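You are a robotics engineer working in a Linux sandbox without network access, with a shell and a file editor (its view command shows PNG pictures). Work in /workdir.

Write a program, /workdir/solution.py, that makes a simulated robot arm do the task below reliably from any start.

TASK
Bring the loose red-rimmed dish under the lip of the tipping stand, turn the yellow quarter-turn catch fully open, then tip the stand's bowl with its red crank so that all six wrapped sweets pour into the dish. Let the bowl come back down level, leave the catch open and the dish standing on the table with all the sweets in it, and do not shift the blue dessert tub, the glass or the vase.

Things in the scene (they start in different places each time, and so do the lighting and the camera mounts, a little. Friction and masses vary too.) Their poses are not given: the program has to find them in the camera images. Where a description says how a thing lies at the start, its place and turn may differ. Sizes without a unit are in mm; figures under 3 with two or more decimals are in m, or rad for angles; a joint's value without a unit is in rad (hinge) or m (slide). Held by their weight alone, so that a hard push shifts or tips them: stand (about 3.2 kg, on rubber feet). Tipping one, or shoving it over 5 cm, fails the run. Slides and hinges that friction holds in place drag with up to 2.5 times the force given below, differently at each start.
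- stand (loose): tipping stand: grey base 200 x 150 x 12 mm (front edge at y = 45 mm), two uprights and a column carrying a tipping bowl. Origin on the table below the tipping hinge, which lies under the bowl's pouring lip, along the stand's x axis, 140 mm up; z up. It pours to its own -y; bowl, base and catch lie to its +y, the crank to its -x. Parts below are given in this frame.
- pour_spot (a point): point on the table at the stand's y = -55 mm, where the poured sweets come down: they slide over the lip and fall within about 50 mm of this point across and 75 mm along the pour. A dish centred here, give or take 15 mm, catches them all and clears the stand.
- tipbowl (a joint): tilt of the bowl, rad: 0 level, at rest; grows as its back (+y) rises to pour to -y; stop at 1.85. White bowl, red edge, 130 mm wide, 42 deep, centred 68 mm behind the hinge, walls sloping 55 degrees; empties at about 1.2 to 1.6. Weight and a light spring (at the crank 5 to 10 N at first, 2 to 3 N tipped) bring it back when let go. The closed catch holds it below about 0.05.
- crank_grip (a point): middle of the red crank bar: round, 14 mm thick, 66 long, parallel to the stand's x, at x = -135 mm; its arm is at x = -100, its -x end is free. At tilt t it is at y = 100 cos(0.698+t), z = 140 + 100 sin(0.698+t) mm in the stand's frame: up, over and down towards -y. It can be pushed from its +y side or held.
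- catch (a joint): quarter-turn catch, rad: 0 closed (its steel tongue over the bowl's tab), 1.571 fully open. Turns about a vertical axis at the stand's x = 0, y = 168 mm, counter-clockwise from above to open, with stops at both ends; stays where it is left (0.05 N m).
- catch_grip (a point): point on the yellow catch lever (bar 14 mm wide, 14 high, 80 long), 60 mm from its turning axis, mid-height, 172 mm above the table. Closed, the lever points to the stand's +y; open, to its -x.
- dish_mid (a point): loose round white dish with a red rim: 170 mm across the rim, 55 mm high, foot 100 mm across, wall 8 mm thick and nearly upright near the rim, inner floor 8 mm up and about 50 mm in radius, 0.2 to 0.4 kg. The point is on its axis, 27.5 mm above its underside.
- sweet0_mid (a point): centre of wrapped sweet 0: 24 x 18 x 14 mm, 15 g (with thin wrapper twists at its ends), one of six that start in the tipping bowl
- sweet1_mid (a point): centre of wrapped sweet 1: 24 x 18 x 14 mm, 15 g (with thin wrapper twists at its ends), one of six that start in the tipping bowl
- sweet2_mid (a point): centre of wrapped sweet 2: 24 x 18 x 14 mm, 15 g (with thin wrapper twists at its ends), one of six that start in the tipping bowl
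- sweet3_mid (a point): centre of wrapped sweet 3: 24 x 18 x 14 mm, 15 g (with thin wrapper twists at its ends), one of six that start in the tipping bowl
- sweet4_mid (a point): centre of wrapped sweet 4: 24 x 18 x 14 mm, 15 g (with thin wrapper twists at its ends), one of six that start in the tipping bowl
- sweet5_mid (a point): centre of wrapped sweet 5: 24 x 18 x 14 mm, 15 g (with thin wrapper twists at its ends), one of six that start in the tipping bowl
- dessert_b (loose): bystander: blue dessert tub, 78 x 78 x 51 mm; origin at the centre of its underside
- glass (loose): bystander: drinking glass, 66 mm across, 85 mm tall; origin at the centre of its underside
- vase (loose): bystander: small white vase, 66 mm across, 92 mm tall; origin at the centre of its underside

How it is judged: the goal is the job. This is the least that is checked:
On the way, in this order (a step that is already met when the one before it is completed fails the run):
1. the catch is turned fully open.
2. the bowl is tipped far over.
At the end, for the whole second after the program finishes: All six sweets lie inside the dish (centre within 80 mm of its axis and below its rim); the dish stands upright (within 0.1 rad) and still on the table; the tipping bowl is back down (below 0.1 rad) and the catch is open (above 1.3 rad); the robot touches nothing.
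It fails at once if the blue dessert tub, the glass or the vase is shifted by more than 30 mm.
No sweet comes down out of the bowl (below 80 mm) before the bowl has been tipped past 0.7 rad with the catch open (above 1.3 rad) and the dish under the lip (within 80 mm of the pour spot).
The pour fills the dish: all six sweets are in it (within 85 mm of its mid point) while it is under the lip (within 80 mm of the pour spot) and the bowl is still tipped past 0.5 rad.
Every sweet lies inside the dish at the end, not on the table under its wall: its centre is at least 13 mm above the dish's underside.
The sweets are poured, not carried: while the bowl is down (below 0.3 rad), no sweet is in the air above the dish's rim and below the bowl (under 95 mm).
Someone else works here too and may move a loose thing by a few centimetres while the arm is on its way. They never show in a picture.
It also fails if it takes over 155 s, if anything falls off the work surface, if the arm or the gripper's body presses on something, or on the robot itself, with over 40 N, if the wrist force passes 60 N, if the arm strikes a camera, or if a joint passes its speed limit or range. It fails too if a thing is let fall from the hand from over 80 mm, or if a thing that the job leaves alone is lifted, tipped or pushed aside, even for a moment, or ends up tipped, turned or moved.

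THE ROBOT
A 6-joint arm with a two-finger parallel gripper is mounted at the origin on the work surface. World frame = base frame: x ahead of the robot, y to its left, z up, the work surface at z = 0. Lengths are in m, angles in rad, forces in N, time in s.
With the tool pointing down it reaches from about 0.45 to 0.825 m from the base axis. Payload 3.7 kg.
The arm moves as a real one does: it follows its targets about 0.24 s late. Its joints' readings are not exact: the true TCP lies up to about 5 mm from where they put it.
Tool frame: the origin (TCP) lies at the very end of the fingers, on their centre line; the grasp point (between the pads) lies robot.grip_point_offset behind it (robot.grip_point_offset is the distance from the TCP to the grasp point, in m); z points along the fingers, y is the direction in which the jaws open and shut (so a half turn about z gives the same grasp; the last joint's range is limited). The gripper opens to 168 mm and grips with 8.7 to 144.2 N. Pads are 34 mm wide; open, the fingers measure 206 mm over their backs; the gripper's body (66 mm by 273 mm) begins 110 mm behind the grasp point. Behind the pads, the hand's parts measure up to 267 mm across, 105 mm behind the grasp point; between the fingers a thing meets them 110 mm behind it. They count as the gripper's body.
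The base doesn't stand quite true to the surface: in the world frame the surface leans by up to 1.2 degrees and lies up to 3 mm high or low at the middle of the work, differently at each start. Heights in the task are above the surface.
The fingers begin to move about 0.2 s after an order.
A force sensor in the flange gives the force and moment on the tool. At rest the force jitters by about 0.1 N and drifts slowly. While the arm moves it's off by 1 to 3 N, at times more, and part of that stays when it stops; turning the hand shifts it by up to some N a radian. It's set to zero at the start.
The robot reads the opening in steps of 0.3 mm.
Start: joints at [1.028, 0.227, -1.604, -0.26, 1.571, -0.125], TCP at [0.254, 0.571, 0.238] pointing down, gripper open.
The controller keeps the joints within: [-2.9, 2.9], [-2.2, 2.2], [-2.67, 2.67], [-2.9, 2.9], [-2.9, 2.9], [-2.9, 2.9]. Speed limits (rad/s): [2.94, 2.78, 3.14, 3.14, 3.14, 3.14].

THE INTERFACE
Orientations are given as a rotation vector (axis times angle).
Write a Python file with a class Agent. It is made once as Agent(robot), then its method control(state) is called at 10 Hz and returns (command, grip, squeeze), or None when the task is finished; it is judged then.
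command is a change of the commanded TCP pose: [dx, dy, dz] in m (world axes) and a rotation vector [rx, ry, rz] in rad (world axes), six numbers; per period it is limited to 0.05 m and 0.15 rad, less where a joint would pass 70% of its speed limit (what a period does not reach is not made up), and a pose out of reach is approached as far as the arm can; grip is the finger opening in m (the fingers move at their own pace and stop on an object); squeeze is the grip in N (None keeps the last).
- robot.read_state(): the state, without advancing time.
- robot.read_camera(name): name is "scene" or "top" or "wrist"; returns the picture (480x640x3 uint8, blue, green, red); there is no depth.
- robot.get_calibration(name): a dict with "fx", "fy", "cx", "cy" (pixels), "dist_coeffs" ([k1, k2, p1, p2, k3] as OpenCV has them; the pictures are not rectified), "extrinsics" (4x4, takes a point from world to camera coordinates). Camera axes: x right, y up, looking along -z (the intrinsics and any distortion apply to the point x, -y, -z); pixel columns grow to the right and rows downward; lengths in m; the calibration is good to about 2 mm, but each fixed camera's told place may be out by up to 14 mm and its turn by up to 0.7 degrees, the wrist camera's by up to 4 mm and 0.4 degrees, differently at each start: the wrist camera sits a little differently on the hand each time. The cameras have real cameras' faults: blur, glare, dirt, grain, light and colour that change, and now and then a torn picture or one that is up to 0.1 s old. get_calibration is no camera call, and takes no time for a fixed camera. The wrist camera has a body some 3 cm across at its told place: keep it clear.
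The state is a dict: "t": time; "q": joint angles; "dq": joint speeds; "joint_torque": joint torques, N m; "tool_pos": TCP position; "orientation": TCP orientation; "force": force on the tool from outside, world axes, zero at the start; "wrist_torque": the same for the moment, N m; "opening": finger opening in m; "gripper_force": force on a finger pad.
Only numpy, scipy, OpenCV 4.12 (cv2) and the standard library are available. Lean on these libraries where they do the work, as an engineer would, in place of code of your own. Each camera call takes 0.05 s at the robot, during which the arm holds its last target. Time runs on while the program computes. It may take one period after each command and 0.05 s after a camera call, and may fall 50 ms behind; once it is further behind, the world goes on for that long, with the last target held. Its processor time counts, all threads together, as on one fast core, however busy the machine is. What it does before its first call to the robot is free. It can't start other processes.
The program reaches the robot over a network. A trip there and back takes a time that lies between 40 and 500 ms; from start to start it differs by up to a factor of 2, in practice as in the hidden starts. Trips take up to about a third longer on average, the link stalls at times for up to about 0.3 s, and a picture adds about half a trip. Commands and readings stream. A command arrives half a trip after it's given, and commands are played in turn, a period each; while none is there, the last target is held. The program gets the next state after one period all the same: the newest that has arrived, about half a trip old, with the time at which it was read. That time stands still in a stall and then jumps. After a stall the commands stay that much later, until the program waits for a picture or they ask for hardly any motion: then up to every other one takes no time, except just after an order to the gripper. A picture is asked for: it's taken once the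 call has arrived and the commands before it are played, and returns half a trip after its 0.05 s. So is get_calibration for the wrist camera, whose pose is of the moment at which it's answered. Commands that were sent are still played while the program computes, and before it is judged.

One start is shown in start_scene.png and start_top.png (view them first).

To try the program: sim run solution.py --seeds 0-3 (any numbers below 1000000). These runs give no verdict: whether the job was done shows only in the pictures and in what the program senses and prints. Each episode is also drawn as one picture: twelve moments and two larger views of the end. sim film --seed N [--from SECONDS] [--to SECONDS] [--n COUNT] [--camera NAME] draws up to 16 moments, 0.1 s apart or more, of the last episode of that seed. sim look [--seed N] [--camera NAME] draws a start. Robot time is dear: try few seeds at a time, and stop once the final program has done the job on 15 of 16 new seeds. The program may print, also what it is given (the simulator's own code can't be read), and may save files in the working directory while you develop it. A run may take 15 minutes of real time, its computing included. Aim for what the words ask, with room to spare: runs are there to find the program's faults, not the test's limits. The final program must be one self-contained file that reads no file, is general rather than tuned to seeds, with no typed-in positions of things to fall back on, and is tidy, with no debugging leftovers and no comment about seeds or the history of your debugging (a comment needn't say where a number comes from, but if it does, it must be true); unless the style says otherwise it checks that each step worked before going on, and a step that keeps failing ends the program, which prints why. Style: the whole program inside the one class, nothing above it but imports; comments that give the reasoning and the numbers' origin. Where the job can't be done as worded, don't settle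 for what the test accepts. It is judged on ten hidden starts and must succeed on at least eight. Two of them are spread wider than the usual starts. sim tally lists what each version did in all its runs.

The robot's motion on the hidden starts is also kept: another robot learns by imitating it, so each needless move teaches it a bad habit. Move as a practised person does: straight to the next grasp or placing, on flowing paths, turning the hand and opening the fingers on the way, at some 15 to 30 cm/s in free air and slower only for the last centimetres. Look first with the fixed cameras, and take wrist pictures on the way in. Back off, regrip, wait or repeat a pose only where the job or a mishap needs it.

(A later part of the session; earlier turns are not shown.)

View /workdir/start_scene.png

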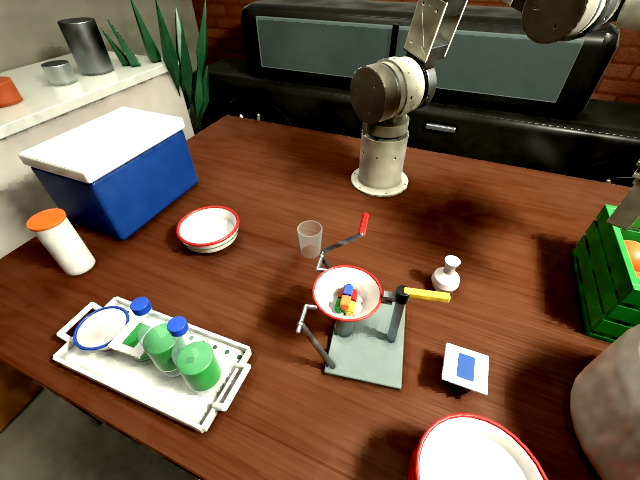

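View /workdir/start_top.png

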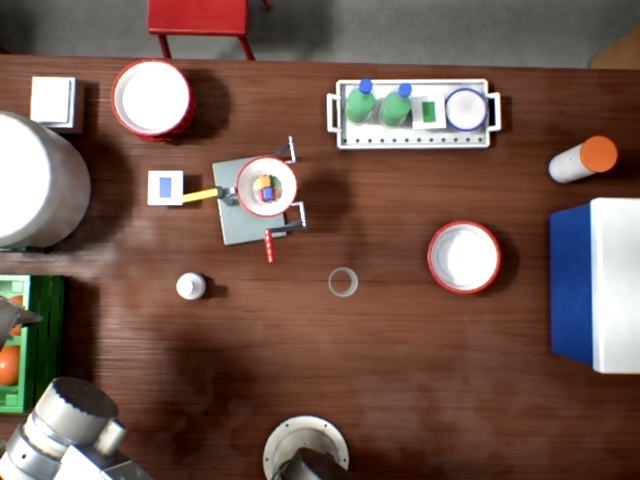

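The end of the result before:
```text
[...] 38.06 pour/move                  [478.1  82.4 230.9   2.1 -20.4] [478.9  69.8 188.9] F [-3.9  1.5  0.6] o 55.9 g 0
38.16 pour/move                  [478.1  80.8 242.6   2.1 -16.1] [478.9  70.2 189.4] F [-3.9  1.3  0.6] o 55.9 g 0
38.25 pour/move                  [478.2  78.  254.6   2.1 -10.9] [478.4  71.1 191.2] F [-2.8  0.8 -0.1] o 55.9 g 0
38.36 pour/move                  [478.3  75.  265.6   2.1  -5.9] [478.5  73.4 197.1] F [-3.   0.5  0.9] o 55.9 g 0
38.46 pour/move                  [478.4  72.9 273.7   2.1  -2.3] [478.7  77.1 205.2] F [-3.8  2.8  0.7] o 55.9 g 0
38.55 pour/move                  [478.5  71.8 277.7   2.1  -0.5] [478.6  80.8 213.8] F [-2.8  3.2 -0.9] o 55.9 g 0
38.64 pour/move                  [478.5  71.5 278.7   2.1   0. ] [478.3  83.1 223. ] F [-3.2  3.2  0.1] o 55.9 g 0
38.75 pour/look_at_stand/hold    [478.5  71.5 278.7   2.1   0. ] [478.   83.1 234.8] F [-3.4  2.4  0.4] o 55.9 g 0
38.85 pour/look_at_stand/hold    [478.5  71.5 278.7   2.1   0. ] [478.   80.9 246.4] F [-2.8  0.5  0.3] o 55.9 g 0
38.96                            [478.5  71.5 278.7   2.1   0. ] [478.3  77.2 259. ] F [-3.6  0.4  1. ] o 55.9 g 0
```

```bash
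cd /workdir; for s in $(seq 8 55); do f=$(sim look --seed $s --camera wrist | awk '{print $2}'); cp $f looks/wrist_$s.png; f=$(sim look --seed $s --camera scene | awk '{print $2}'); cp $f looks/scene_$s.png; done; python3 -c "
import cv2,numpy as np
for n in ('wrist','scene'):
  im=[cv2.resize(cv2.imread(f'looks/{n}_{i}.png'),None,fx=.4,fy=.4,interpolation=cv2.INTER_AREA) for i in range(8,56)]
  cv2.imwrite(f'm_{n}.png',np.vstack([np.hstack(im[i:i+6]) for i in range(0,48,6)]))
"
```

View /workdir/m_wrist.png

View /workdir/m_scene.png

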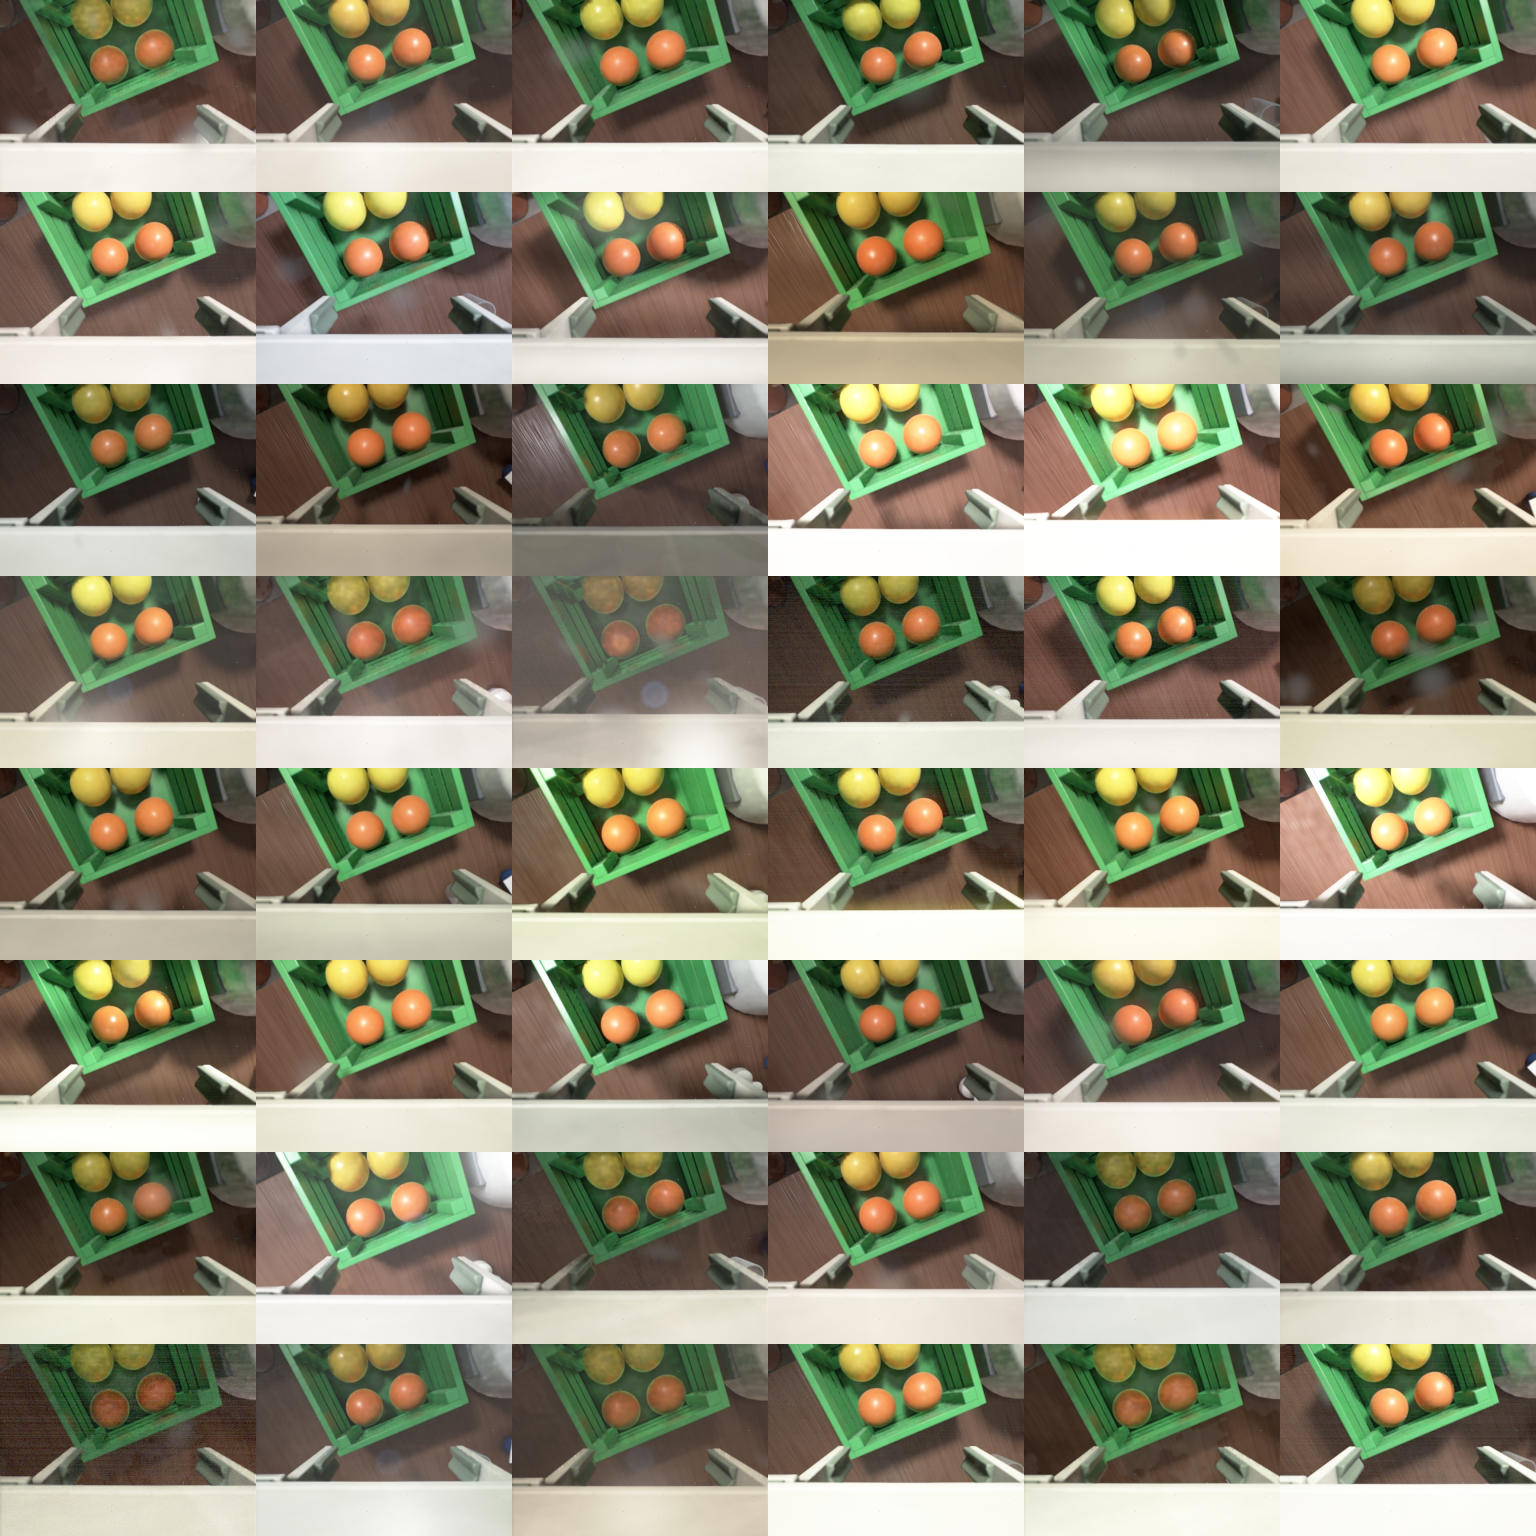

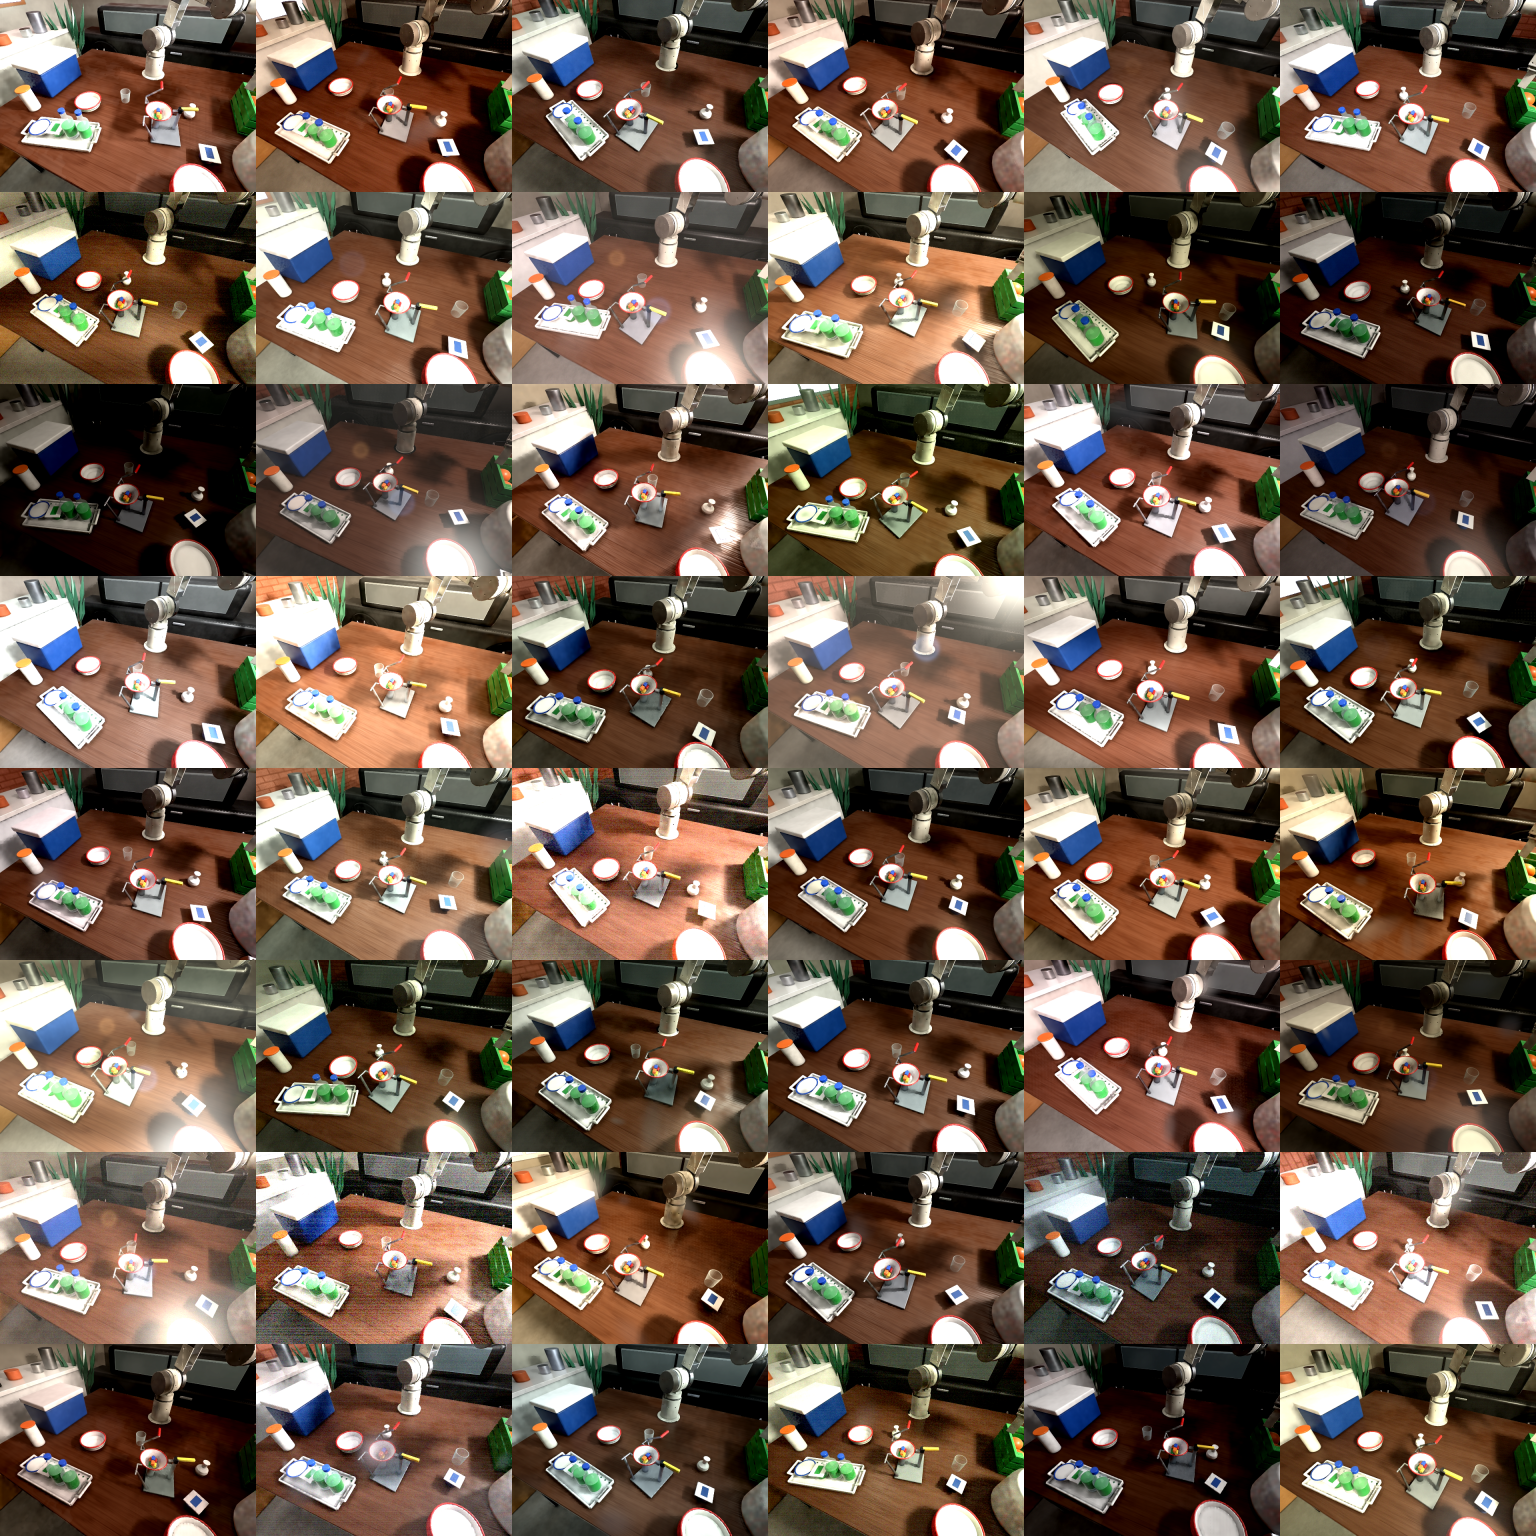

